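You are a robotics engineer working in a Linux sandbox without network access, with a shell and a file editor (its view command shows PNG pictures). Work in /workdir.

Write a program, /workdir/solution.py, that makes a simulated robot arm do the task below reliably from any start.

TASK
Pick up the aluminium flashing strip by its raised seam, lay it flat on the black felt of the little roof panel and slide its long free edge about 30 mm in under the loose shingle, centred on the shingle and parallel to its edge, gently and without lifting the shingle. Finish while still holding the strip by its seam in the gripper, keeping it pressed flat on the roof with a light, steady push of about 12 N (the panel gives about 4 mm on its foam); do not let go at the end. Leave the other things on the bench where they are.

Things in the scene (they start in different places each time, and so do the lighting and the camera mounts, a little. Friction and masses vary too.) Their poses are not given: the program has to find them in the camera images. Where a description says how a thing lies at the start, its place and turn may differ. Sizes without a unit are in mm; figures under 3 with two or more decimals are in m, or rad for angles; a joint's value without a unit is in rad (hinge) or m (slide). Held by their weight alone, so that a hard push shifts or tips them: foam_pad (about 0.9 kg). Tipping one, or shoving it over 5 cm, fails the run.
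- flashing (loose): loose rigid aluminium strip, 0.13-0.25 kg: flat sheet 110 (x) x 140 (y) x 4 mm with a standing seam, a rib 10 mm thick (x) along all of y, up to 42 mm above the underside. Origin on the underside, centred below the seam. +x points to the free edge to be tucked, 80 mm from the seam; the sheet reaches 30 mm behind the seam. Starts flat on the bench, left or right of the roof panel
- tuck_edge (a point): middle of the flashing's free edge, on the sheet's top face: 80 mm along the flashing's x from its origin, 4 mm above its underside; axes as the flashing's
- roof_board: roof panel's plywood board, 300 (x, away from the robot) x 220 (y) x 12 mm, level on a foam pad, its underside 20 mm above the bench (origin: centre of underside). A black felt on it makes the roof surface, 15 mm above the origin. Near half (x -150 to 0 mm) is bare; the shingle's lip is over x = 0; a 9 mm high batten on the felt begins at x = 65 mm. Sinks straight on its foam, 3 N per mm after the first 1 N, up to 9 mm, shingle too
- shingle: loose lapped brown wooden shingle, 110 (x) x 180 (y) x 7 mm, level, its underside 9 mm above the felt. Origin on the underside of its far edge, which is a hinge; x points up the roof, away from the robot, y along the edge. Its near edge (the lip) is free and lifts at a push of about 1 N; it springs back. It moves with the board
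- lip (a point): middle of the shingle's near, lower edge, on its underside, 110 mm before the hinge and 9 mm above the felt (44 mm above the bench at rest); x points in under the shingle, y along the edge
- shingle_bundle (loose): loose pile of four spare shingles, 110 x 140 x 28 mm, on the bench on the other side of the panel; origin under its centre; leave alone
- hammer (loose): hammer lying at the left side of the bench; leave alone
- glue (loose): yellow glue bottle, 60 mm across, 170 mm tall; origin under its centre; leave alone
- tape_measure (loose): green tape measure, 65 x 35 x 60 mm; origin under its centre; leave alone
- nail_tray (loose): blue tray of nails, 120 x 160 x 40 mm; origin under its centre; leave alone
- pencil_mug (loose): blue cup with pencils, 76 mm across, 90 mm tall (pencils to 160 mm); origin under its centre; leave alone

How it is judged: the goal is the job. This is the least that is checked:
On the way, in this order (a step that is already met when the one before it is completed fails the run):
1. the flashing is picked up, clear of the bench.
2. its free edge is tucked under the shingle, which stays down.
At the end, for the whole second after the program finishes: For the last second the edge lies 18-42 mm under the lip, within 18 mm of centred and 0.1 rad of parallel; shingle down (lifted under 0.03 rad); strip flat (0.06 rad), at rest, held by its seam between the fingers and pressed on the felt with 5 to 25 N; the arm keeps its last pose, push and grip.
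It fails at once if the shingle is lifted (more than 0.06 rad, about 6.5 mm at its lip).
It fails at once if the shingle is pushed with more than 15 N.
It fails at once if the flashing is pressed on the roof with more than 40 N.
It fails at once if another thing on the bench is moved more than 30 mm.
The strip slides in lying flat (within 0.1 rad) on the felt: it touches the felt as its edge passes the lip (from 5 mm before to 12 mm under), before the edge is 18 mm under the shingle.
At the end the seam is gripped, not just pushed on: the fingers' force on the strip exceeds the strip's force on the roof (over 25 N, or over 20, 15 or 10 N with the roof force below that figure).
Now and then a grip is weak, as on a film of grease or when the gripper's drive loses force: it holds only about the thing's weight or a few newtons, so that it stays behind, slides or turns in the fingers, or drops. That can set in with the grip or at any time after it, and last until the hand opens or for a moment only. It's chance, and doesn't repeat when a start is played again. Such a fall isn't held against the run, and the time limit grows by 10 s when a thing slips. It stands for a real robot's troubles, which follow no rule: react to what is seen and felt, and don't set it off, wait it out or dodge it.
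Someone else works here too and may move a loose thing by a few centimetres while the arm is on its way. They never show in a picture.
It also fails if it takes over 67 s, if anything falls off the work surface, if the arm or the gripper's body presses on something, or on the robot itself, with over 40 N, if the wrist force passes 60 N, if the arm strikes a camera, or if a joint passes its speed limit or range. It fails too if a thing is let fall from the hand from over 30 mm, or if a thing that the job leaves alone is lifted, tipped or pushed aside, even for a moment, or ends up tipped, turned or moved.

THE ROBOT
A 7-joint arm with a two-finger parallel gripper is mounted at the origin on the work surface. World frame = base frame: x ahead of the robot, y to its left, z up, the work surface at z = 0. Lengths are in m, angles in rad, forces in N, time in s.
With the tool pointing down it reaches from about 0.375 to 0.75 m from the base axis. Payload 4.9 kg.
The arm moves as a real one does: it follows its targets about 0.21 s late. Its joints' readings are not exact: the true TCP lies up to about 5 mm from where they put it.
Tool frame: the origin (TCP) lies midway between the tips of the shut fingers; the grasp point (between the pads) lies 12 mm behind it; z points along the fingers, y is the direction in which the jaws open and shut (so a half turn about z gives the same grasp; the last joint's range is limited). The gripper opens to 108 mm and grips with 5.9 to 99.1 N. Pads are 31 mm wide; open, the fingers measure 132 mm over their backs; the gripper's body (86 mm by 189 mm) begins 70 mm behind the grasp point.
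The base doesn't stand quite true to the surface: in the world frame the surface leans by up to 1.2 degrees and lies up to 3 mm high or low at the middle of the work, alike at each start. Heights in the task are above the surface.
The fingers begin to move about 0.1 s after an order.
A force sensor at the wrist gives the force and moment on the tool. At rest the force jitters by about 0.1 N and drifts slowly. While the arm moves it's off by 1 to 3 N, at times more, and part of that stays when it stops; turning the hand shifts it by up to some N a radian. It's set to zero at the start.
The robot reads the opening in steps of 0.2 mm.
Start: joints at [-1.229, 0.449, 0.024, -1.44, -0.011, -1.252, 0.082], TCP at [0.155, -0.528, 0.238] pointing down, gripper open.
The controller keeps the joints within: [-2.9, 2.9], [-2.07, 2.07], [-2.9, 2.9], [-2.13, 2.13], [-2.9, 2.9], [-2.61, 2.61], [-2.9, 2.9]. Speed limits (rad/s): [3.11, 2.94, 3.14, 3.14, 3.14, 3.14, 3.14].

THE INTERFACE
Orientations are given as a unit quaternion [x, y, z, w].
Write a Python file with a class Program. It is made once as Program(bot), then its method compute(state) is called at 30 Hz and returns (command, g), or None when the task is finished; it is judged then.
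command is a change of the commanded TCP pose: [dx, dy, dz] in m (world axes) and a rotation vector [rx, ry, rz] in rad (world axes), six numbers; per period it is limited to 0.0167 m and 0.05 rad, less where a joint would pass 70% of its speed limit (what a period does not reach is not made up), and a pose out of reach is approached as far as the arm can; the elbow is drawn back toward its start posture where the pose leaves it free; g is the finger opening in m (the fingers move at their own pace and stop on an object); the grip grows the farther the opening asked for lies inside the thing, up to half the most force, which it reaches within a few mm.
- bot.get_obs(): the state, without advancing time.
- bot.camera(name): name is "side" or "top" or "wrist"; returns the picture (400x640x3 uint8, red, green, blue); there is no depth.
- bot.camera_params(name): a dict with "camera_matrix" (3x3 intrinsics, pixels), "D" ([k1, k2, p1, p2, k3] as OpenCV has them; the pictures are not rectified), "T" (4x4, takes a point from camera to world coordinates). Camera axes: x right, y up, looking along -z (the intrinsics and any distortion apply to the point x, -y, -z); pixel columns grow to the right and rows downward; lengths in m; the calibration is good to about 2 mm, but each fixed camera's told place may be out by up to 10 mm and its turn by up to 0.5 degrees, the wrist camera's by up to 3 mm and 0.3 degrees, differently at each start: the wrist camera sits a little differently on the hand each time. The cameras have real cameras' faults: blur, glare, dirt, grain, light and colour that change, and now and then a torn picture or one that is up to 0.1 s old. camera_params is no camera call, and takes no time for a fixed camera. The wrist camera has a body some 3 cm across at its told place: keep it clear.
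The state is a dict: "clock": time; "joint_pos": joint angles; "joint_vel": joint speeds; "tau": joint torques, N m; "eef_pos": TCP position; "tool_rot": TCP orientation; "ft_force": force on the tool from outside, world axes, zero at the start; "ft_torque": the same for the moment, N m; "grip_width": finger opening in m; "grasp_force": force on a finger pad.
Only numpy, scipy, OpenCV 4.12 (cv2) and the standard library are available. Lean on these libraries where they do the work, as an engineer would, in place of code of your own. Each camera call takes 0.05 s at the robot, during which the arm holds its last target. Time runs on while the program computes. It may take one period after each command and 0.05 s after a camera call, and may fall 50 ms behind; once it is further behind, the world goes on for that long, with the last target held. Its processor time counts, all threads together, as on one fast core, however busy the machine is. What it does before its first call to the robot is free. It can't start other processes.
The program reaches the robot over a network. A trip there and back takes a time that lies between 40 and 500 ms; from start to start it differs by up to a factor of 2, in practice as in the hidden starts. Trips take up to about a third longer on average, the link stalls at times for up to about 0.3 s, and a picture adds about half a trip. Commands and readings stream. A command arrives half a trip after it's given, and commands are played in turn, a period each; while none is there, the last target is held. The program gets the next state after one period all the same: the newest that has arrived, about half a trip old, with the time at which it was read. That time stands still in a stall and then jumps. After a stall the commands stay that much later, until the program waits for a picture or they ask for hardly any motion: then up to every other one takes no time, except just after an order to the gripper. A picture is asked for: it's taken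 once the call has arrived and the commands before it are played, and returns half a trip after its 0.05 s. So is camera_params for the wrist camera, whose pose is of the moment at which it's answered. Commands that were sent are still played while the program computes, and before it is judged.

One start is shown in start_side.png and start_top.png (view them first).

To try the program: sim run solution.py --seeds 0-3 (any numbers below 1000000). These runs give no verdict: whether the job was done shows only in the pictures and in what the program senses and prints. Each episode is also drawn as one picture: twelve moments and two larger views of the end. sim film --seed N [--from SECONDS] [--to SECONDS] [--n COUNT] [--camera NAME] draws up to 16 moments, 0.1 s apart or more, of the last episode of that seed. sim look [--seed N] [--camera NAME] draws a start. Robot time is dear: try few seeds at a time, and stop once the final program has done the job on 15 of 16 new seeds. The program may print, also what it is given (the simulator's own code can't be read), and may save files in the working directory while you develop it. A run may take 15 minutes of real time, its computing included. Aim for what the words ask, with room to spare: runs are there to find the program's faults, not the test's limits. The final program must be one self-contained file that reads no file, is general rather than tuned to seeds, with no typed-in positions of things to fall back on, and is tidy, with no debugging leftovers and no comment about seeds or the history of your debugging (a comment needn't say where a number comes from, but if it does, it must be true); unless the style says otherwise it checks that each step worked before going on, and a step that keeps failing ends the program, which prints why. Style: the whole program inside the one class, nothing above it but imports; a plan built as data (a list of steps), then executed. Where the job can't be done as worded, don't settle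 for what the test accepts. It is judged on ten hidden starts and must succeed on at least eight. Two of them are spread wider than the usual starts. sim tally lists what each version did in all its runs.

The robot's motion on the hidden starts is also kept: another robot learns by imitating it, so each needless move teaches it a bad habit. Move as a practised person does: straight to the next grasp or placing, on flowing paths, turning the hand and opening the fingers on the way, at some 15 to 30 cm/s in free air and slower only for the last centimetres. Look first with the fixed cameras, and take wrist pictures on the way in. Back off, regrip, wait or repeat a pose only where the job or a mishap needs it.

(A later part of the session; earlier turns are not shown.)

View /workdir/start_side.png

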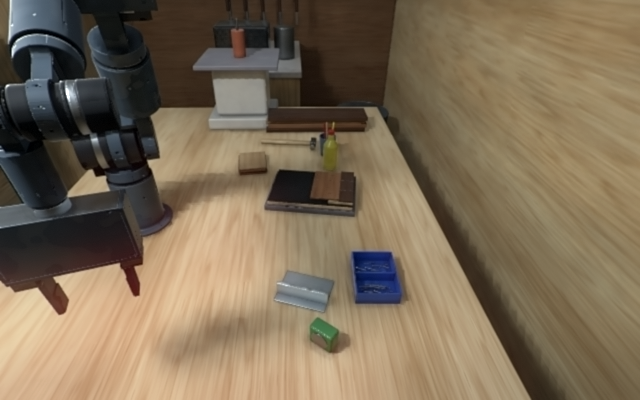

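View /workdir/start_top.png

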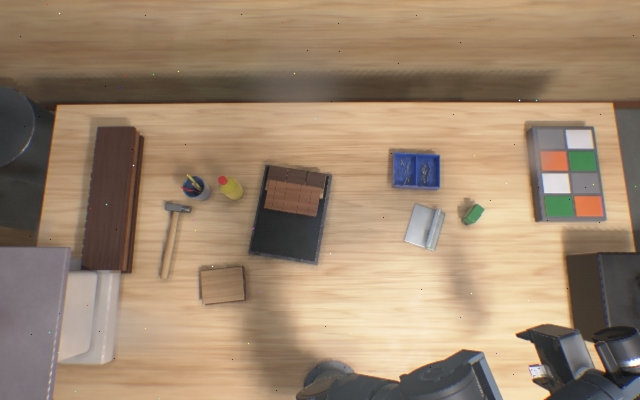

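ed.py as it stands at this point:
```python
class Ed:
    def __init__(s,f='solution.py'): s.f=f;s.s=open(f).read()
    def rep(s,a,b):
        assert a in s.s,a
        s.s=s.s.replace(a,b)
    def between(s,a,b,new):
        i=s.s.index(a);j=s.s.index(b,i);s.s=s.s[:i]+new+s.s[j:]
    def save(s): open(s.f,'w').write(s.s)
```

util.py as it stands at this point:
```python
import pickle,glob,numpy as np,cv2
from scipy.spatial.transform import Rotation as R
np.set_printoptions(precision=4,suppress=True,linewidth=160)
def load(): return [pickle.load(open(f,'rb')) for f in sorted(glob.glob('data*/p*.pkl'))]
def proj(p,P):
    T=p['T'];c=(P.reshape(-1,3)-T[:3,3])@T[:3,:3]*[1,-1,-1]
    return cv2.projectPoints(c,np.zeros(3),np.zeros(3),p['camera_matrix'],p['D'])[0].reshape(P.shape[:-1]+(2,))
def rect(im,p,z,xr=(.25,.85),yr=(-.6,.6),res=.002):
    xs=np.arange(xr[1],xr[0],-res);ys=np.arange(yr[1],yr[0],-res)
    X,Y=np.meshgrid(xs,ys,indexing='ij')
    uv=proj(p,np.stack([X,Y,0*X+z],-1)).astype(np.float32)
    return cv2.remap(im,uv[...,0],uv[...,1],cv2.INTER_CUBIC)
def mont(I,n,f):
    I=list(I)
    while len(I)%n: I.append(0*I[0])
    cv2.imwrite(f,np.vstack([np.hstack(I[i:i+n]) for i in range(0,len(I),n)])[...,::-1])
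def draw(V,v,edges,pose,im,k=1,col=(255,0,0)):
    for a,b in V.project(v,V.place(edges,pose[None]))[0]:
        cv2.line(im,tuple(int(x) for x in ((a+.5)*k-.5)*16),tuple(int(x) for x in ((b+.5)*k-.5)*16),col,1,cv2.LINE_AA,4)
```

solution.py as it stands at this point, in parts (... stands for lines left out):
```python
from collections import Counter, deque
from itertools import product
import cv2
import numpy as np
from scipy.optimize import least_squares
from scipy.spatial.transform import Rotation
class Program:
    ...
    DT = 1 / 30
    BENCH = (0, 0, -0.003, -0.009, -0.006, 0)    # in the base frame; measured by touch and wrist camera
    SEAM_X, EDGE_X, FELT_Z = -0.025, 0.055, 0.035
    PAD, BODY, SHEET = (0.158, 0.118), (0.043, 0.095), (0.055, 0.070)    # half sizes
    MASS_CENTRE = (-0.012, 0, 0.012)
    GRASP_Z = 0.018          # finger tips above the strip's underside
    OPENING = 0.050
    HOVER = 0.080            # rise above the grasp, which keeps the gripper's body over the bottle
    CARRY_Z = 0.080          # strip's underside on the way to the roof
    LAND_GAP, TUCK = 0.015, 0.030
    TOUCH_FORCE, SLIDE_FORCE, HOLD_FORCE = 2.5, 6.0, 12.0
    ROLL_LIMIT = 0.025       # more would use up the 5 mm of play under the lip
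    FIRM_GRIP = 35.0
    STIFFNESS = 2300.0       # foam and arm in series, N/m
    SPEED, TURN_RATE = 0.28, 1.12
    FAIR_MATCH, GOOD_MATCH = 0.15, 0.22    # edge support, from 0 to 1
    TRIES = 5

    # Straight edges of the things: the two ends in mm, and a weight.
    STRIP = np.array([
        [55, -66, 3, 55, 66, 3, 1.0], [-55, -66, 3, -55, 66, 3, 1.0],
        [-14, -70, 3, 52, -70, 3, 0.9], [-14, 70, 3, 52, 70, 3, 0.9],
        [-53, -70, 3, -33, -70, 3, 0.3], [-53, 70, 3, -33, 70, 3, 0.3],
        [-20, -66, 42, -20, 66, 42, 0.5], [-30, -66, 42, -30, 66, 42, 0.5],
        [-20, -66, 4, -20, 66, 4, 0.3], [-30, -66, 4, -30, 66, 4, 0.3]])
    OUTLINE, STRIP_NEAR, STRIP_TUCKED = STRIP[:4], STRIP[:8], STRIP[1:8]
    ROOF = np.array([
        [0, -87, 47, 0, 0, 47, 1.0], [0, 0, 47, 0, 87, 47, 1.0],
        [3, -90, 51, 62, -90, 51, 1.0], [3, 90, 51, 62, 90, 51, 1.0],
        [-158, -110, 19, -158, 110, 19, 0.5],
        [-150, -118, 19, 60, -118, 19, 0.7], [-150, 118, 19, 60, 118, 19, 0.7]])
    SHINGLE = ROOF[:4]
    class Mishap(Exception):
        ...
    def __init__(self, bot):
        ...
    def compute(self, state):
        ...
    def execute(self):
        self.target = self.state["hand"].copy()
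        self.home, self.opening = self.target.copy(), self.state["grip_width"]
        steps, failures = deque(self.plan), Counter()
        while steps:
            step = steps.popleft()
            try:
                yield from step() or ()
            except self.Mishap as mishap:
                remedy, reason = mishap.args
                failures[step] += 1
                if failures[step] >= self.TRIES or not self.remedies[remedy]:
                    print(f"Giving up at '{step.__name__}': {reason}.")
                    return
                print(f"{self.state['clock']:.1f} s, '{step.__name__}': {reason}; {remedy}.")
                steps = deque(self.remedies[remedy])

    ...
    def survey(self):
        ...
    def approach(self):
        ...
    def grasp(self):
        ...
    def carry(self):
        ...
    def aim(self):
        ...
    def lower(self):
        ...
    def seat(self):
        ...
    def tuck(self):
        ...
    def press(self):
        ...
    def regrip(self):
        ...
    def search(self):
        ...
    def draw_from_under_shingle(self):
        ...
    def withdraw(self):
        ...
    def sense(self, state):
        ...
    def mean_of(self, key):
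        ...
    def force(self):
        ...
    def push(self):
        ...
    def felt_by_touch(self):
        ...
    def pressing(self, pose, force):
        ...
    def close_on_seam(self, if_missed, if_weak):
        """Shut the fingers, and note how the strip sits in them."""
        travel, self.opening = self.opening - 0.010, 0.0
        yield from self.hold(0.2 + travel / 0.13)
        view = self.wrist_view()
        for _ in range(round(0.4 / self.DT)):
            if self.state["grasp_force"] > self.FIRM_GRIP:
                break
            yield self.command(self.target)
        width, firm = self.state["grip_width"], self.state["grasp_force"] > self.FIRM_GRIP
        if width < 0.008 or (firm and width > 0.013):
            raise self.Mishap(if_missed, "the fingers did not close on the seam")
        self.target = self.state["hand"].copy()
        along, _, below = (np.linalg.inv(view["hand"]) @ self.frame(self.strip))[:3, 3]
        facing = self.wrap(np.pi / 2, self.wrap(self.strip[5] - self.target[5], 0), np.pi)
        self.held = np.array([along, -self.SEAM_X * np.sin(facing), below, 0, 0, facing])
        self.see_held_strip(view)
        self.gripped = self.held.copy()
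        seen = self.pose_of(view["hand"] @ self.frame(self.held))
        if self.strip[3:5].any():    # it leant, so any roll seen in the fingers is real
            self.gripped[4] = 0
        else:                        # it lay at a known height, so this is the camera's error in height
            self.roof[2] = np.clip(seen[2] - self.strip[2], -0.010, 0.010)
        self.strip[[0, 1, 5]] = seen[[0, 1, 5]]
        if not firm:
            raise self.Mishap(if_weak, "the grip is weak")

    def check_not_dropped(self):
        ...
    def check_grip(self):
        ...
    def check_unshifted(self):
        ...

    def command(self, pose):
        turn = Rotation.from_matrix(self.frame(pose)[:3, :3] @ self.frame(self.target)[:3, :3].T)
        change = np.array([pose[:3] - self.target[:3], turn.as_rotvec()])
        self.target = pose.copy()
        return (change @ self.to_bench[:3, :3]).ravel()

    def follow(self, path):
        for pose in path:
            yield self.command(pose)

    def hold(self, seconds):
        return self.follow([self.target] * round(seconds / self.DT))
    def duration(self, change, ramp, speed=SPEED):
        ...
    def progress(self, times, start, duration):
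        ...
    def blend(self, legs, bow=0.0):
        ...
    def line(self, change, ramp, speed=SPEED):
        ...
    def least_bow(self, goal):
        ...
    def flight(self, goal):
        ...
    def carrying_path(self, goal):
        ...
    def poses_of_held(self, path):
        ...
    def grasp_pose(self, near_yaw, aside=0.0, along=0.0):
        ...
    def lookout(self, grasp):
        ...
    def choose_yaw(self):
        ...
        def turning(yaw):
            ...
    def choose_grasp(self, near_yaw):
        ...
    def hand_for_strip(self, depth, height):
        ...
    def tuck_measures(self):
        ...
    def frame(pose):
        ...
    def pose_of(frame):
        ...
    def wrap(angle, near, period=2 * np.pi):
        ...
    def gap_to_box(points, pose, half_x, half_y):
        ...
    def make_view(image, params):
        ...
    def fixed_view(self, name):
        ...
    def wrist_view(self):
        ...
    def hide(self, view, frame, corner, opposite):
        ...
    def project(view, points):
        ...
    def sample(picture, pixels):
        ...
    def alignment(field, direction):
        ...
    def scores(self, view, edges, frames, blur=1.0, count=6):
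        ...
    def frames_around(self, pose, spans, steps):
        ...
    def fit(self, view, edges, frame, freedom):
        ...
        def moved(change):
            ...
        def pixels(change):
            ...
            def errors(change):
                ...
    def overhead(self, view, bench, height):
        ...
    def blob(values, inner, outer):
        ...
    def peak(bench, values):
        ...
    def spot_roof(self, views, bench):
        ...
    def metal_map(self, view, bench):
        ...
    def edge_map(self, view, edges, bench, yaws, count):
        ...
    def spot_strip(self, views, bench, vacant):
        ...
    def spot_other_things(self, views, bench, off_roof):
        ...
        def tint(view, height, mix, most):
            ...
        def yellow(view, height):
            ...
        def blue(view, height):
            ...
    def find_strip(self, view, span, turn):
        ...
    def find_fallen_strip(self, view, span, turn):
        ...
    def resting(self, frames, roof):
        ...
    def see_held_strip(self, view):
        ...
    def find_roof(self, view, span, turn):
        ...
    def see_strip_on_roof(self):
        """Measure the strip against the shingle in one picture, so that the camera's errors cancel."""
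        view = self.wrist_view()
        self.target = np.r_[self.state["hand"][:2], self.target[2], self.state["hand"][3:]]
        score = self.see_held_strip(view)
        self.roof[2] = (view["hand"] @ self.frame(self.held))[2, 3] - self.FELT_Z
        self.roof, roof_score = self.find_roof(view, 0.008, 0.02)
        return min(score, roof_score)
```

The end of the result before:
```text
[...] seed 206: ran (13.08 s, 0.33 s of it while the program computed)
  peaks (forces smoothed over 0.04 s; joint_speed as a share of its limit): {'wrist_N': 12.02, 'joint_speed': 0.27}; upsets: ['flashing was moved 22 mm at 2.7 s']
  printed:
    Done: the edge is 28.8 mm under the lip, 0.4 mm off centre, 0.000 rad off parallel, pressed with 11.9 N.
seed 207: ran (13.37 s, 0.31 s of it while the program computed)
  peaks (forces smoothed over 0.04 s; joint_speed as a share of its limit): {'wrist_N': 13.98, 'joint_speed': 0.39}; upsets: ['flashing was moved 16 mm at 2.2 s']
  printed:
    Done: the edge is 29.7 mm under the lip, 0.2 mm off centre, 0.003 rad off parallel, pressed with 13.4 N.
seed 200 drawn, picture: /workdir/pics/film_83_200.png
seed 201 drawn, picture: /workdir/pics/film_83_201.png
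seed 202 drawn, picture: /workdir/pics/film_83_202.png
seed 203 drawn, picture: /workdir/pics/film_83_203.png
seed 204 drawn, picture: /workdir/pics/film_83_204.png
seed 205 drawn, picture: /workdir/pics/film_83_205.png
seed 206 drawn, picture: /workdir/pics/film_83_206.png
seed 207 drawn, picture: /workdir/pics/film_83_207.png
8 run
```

```bash
cd /workdir; python3 - <<'E'
from ed import Ed
e=Ed()
e.rep('''        self.target = self.state["hand"].copy()
        along,''','''        self.anchor()
        along,''')
e.rep('''        self.target = np.r_[self.state["hand"][:2], self.target[2], self.state["hand"][3:]]
        score''','''        self.anchor()
        score''')
e.rep("    def follow(self, path):",'''    def anchor(self):
        """Count further moves from where the resting hand really is; its height is left to the force control."""
        self.target = np.r_[self.state["hand"][:2], self.target[2], self.state["hand"][3:]]

    def follow(self, path):''')
e.save()
from util import *
im=np.full((700,1500,3),255,np.uint8)
for k,n in enumerate(('900.579','907.131')):
    l=pickle.load(open(glob.glob('log/r*'+n+'*')[0],'rb'));t,i=np.unique([x[1]['clock'] for x in l['tr']],return_index=True);P=np.array([l['tr'][j][1]['eef_pos'] for j in i])
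    v=np.linalg.norm(P[2:]-P[:-2],axis=1)/(t[2:]-t[:-2]);y0=330+350*k
    for g in (0,.15,.3): cv2.line(im,(0,int(y0-g*1000)),(1500,int(y0-g*1000)),(200,200,200))
    cv2.polylines(im,[np.c_[t[1:-1]*100,y0-v*1000].astype(np.int32)],False,(255,0,0),2);cv2.polylines(im,[np.c_[t*100,y0-P[:,2]*1000].astype(np.int32)],False,(0,0,255),1)
    for a,b in l['tags']: cv2.putText(im,a,(int(b*100),y0+15),0,.5,(0,0,0))
cv2.imwrite('m.png',im)
E
```

View /workdir/m.png

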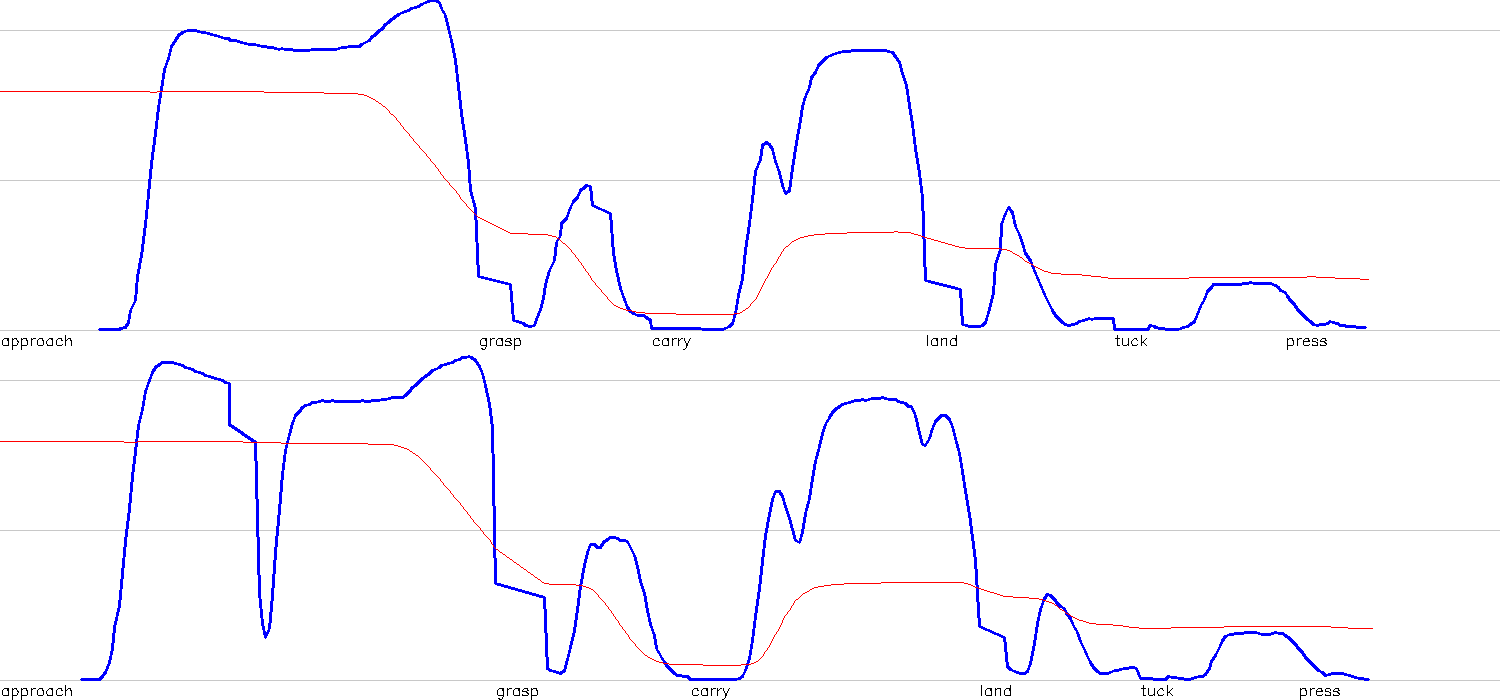

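```bash
cd /workdir; sed -i 's/SPEED, TURN_RATE = 0.28, 1.12/SPEED, TURN_RATE = 0.26, 1.12/' solution.py; awk 'length>120' solution.py; sim run solution.py --seeds 300-307 | grep -v drawn; sim run solution.py --seeds 308-315 | grep -v drawn; ls pics | grep "_3[01][0-9].png"
```

```text
        """Place and radius of the tall things, the yellow bottle and the round, dark, blue cup; and the tray's place."""
seed 300: ran (12.97 s, 0.37 s of it while the program computed)
  peaks (forces smoothed over 0.04 s; joint_speed as a share of its limit): {'wrist_N': 10.58, 'joint_speed': 0.28}; upsets: ['flashing was moved 15 mm at 2.2 s']
  printed:
    Done: the edge is 29.3 mm under the lip, 0.4 mm off centre, -0.006 rad off parallel, pressed with 11.5 N.
seed 301: ran (14.35 s, 0.37 s of it while the program computed)
  peaks (forces smoothed over 0.04 s; joint_speed as a share of its limit): {'wrist_N': 11.34, 'joint_speed': 0.22}; upsets: ['flashing was moved 23 mm at 2.5 s']
  printed:
    Done: the edge is 31.3 mm under the lip, 0.4 mm off centre, 0.012 rad off parallel, pressed with 11.3 N.
seed 302: ran (17.26 s, 0.37 s of it while the program computed)
  peaks (forces smoothed over 0.04 s; joint_speed as a share of its limit): {'wrist_N': 11.76, 'joint_speed': 0.47}; upsets: ['flashing was moved 35 mm at 4.9 s']
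  printed:
    Done: the edge is 29.2 mm under the lip, 0.2 mm off centre, -0.010 rad off parallel, pressed with 11.4 N.
seed 303: ran (15.66 s, 0.35 s of it while the program computed)
  peaks (forces smoothed over 0.04 s; joint_speed as a share of its limit): {'wrist_N': 12.96, 'joint_speed': 0.35}
  printed:
    Done: the edge is 29.9 mm under the lip, 0.4 mm off centre, -0.007 rad off parallel, pressed with 11.1 N.
seed 304: ran (18.89 s, 0.31 s of it while the program computed)
  peaks (forces smoothed over 0.04 s; joint_speed as a share of its limit): {'wrist_N': 10.77, 'joint_speed': 0.48}
  printed:
    12.8 s, 'seat': the grip has gone weak; regrip.
    Done: the edge is 29.1 mm under the lip, 0.0 mm off centre, -0.012 rad off parallel, pressed with 11.0 N.
seed 305: ran (15.81 s, 0.37 s of it while the program computed)
  peaks (forces smoothed over 0.04 s; joint_speed as a share of its limit): {'wrist_N': 11.43, 'joint_speed': 0.34}; upsets: ['flashing was moved 32 mm at 2.6 s']
  printed:
    Done: the edge is 31.7 mm under the lip, 0.4 mm off centre, 0.011 rad off parallel, pressed with 11.1 N.
seed 306: ran (13.06 s, 0.32 s of it while the program computed)
  peaks (forces smoothed over 0.04 s; joint_speed as a share of its limit): {'wrist_N': 16.85, 'joint_speed': 0.44}; upsets: ['flashing was moved 31 mm at 1.7 s']
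  printed:
    Done: the edge is 31.5 mm under the lip, 0.1 mm off centre, -0.004 rad off parallel, pressed with 11.2 N.
seed 307: ran (13.11 s, 0.29 s of it while the program computed)
  peaks (forces smoothed over 0.04 s; joint_speed as a share of its limit): {'wrist_N': 13.59, 'joint_speed': 0.39}
  printed:
    Done: the edge is 29.6 mm under the lip, 0.7 mm off centre, 0.001 rad off parallel, pressed with 12.4 N.
8 run
seed 308: ran (18.71 s, 0.37 s of it while the program computed)
  peaks (forces smoothed over 0.04 s; joint_speed as a share of its limit): {'wrist_N': 11.28, 'joint_speed': 0.49}; upsets: ['flashing was moved 21 mm at 4.4 s']
  printed:
    12.7 s, 'seat': the strip has shifted in the fingers; regrip.
    Done: the edge is 30.8 mm under the lip, 0.6 mm off centre, 0.009 rad off parallel, pressed with 11.2 N.
seed 309: ran (15.25 s, 0.38 s of it while the program computed)
  peaks (forces smoothed over 0.04 s; joint_speed as a share of its limit): {'wrist_N': 12.0, 'joint_speed': 0.22}
  printed:
    Done: the edge is 27.8 mm under the lip, 0.1 mm off centre, 0.023 rad off parallel, pressed with 11.8 N.
seed 310: ran (16.52 s, 0.36 s of it while the program computed)
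  peaks (forces smoothed over 0.04 s; joint_speed as a share of its limit): {'wrist_N': 11.6, 'joint_speed': 0.44}
  printed:
    Done: the edge is 28.4 mm under the lip, 0.2 mm off centre, -0.011 rad off parallel, pressed with 11.3 N.
seed 311: ran (16.13 s, 0.36 s of it while the program computed)
  peaks (forces smoothed over 0.04 s; joint_speed as a share of its limit): {'wrist_N': 12.28, 'joint_speed': 0.19}
  printed:
    Done: the edge is 29.5 mm under the lip, -0.2 mm off centre, 0.010 rad off parallel, pressed with 11.7 N.
seed 312: ran (15.92 s, 0.35 s of it while the program computed)
  peaks (forces smoothed over 0.04 s; joint_speed as a share of its limit): {'wrist_N': 11.54, 'joint_speed': 0.25}; upsets: ['flashing was moved 31 mm at 2.8 s']
  printed:
    5.5 s, 'carry': the grip went weak before the strip was up; grasp again.
    Done: the edge is 30.2 mm under the lip, 0.6 mm off centre, -0.002 rad off parallel, pressed with 11.2 N.
seed 313: ran (14.19 s, 0.34 s of it while the program computed)
  peaks (forces smoothed over 0.04 s; joint_speed as a share of its limit): {'wrist_N': 12.05, 'joint_speed': 0.46}; upsets: ['flashing was moved 16 mm at 2.2 s']
  printed:
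    Done: the edge is 30.3 mm under the lip, 0.7 mm off centre, -0.016 rad off parallel, pressed with 12.0 N.
seed 314: ran (17.97 s, 0.33 s of it while the program computed)
  peaks (forces smoothed over 0.04 s; joint_speed as a share of its limit): {'wrist_N': 11.69, 'joint_speed': 0.46}; upsets: ['flashing was moved 18 mm at 4.5 s']
  printed:
    Done: the edge is 30.8 mm under the lip, 0.3 mm off centre, 0.001 rad off parallel, pressed with 11.5 N.
seed 315: ran (16.29 s, 0.35 s of it while the program computed)
  peaks (forces smoothed over 0.04 s; joint_speed as a share of its limit): {'wrist_N': 12.7, 'joint_speed': 0.21}
  printed:
    Done: the edge is 31.2 mm under the lip, -0.3 mm off centre, -0.011 rad off parallel, pressed with 11.7 N.
8 run
film_91_300.png
film_91_301.png
film_91_302.png
film_91_303.png
film_91_304.png
film_91_305.png
film_91_306.png
film_91_307.png
film_99_308.png
film_99_309.png
film_99_310.png
film_99_311.png
film_99_312.png
film_99_313.png
film_99_314.png
film_99_315.png
```

```bash
cd /workdir; python3 - <<'E'
import cv2,glob,numpy as np
F=sorted(glob.glob('pics/film_9*_3*.png'));W=[];T=[]
for f in F:
    im=cv2.imread(f);w=cv2.resize(im[770:970,100:480],None,fx=1.25,fy=1.25);cv2.putText(w,f[-7:-4],(5,20),0,.7,(255,0,255),2);W.append(w);T.append(cv2.resize(im[790:1020,690:1110],(475,260)))
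g=lambda I:np.vstack([np.hstack(I[i:i+4]) for i in range(0,16,4)])
cv2.imwrite('m.png',g(W));cv2.imwrite('m2.png',g(T))
E
sim film --seed 308 --from 11 --to 18.5 --n 12 --camera wrist; sim tally
```

View /workdir/m.png

View /workdir/m2.png

```text
picture: /workdir/pics/part_1_308.png
version 1, probe.py: 4 runs, on seeds 0-3; peak wrist force 0 N, highest fall 0 mm, largest shift of a thing to be left alone 0 mm
version 2, probe.py: 44 runs, on seeds 4-23,100-123; peak wrist force 0 N, highest fall 0 mm, largest shift of a thing to be left alone 0 mm
version 3, explore.py: 2 runs, on seeds 0-1; peak wrist force 12 N, highest fall 0 mm, largest shift of a thing to be left alone 0 mm
version 4, probe2.py: 1 runs, on seeds 0; peak wrist force 1 N, highest fall 0 mm, largest shift of a thing to be left alone 0 mm
version 5, dev.py: 4 runs, on seeds 2-5; peak wrist force 12 N, highest fall 0 mm, largest shift of a thing to be left alone 0 mm
version 6, dev.py: 8 runs, on seeds 6-13; peak wrist force 16 N, highest fall 0 mm, largest shift of a thing to be left alone 0 mm
version 7, dev.py: 6 runs, on seeds 14-19; peak wrist force 65 N, highest fall 52 mm, largest shift of a thing to be left alone 0 mm
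version 8, dev.py: 6 runs, on seeds 16,19-23; peak wrist force 14 N, highest fall 44 mm, largest shift of a thing to be left alone 0 mm
version 9, solution.py: 8 runs, on seeds 200-207; peak wrist force 15 N, highest fall 0 mm, largest shift of a thing to be left alone 0 mm
version 10, solution.py as it stands: 16 runs, on seeds 300-315; peak wrist force 17 N, highest fall 0 mm, largest shift of a thing to be left alone 0 mm
```

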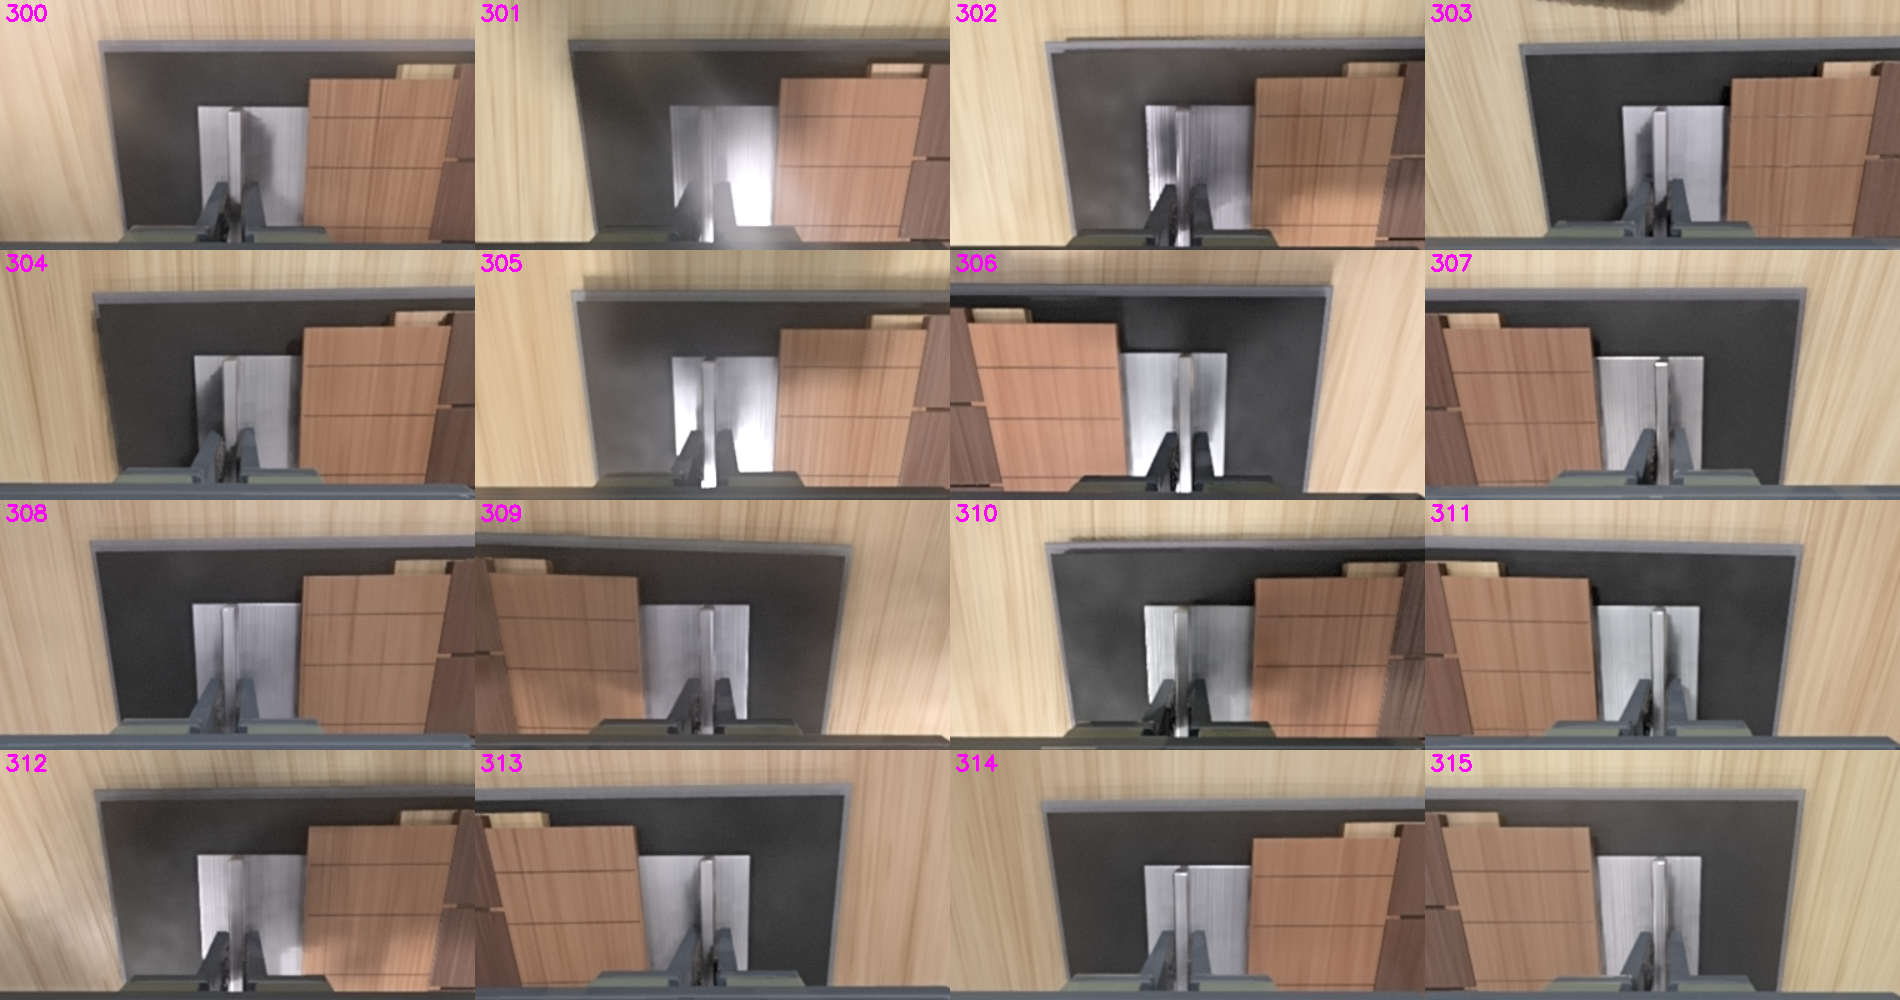

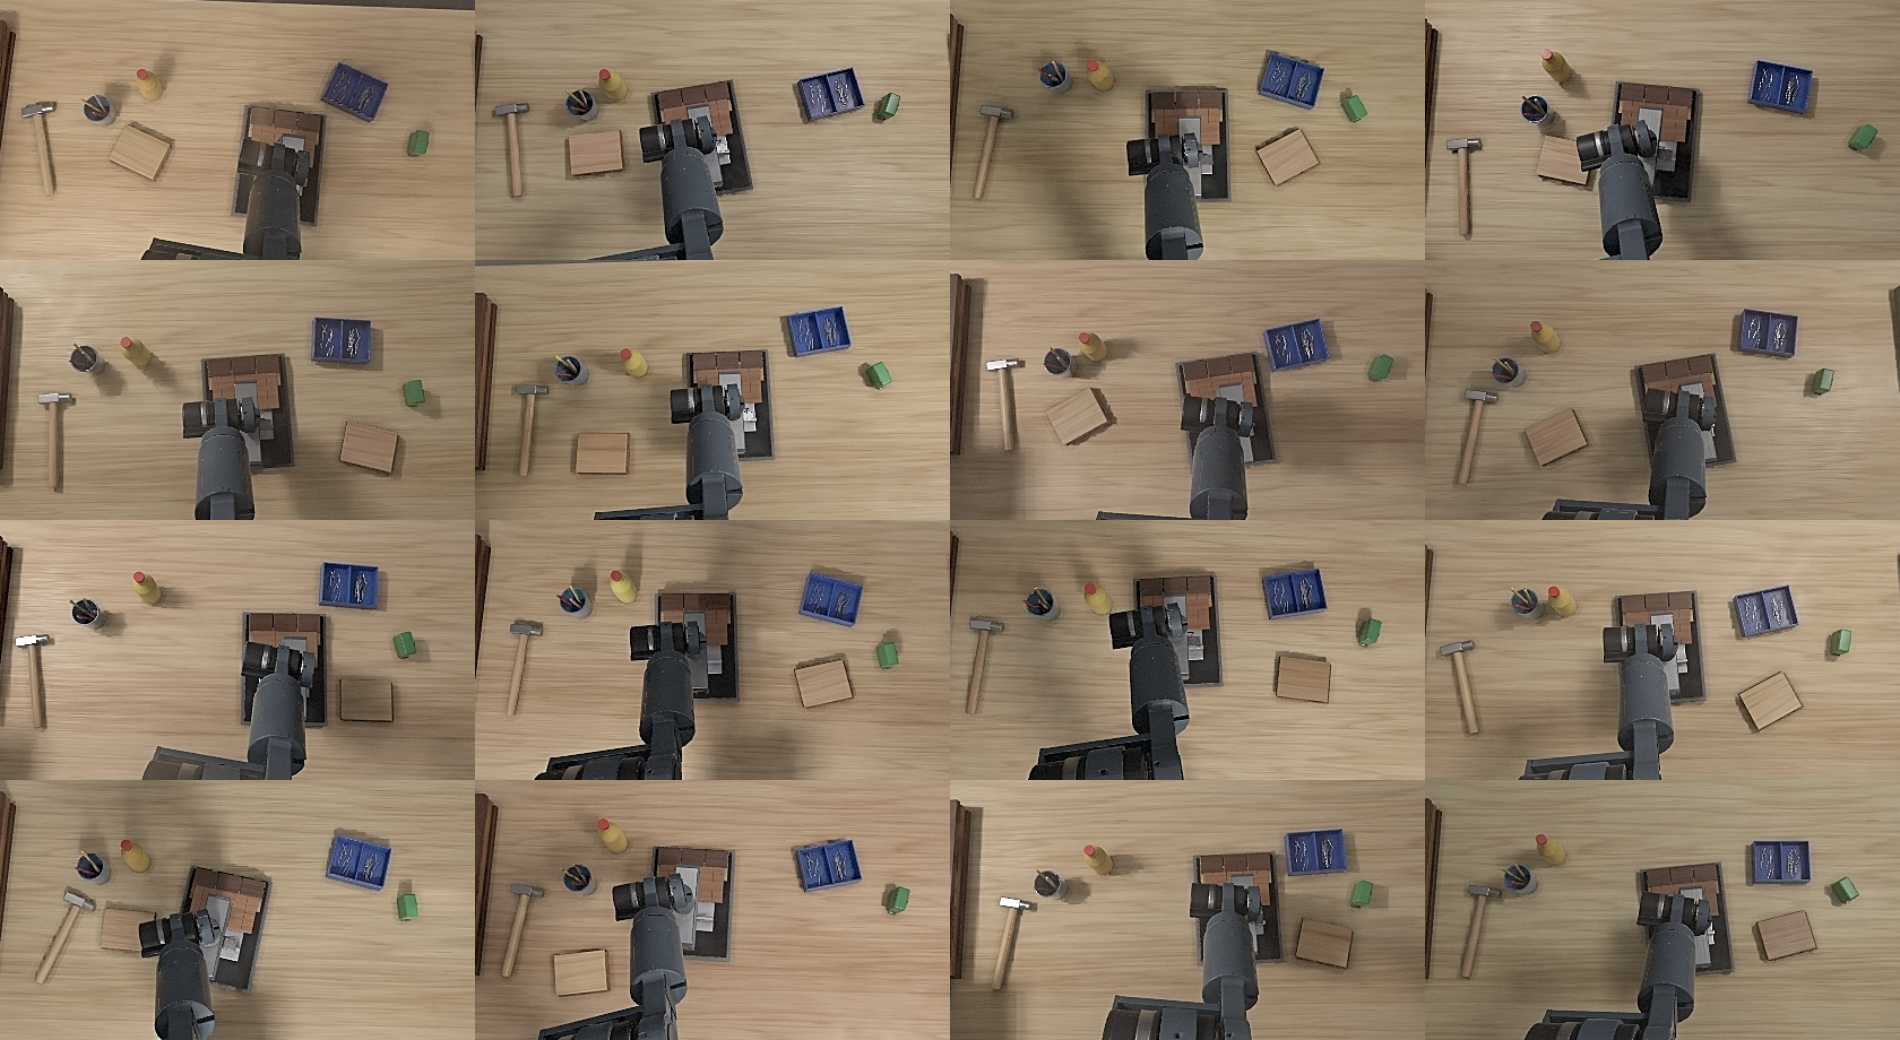

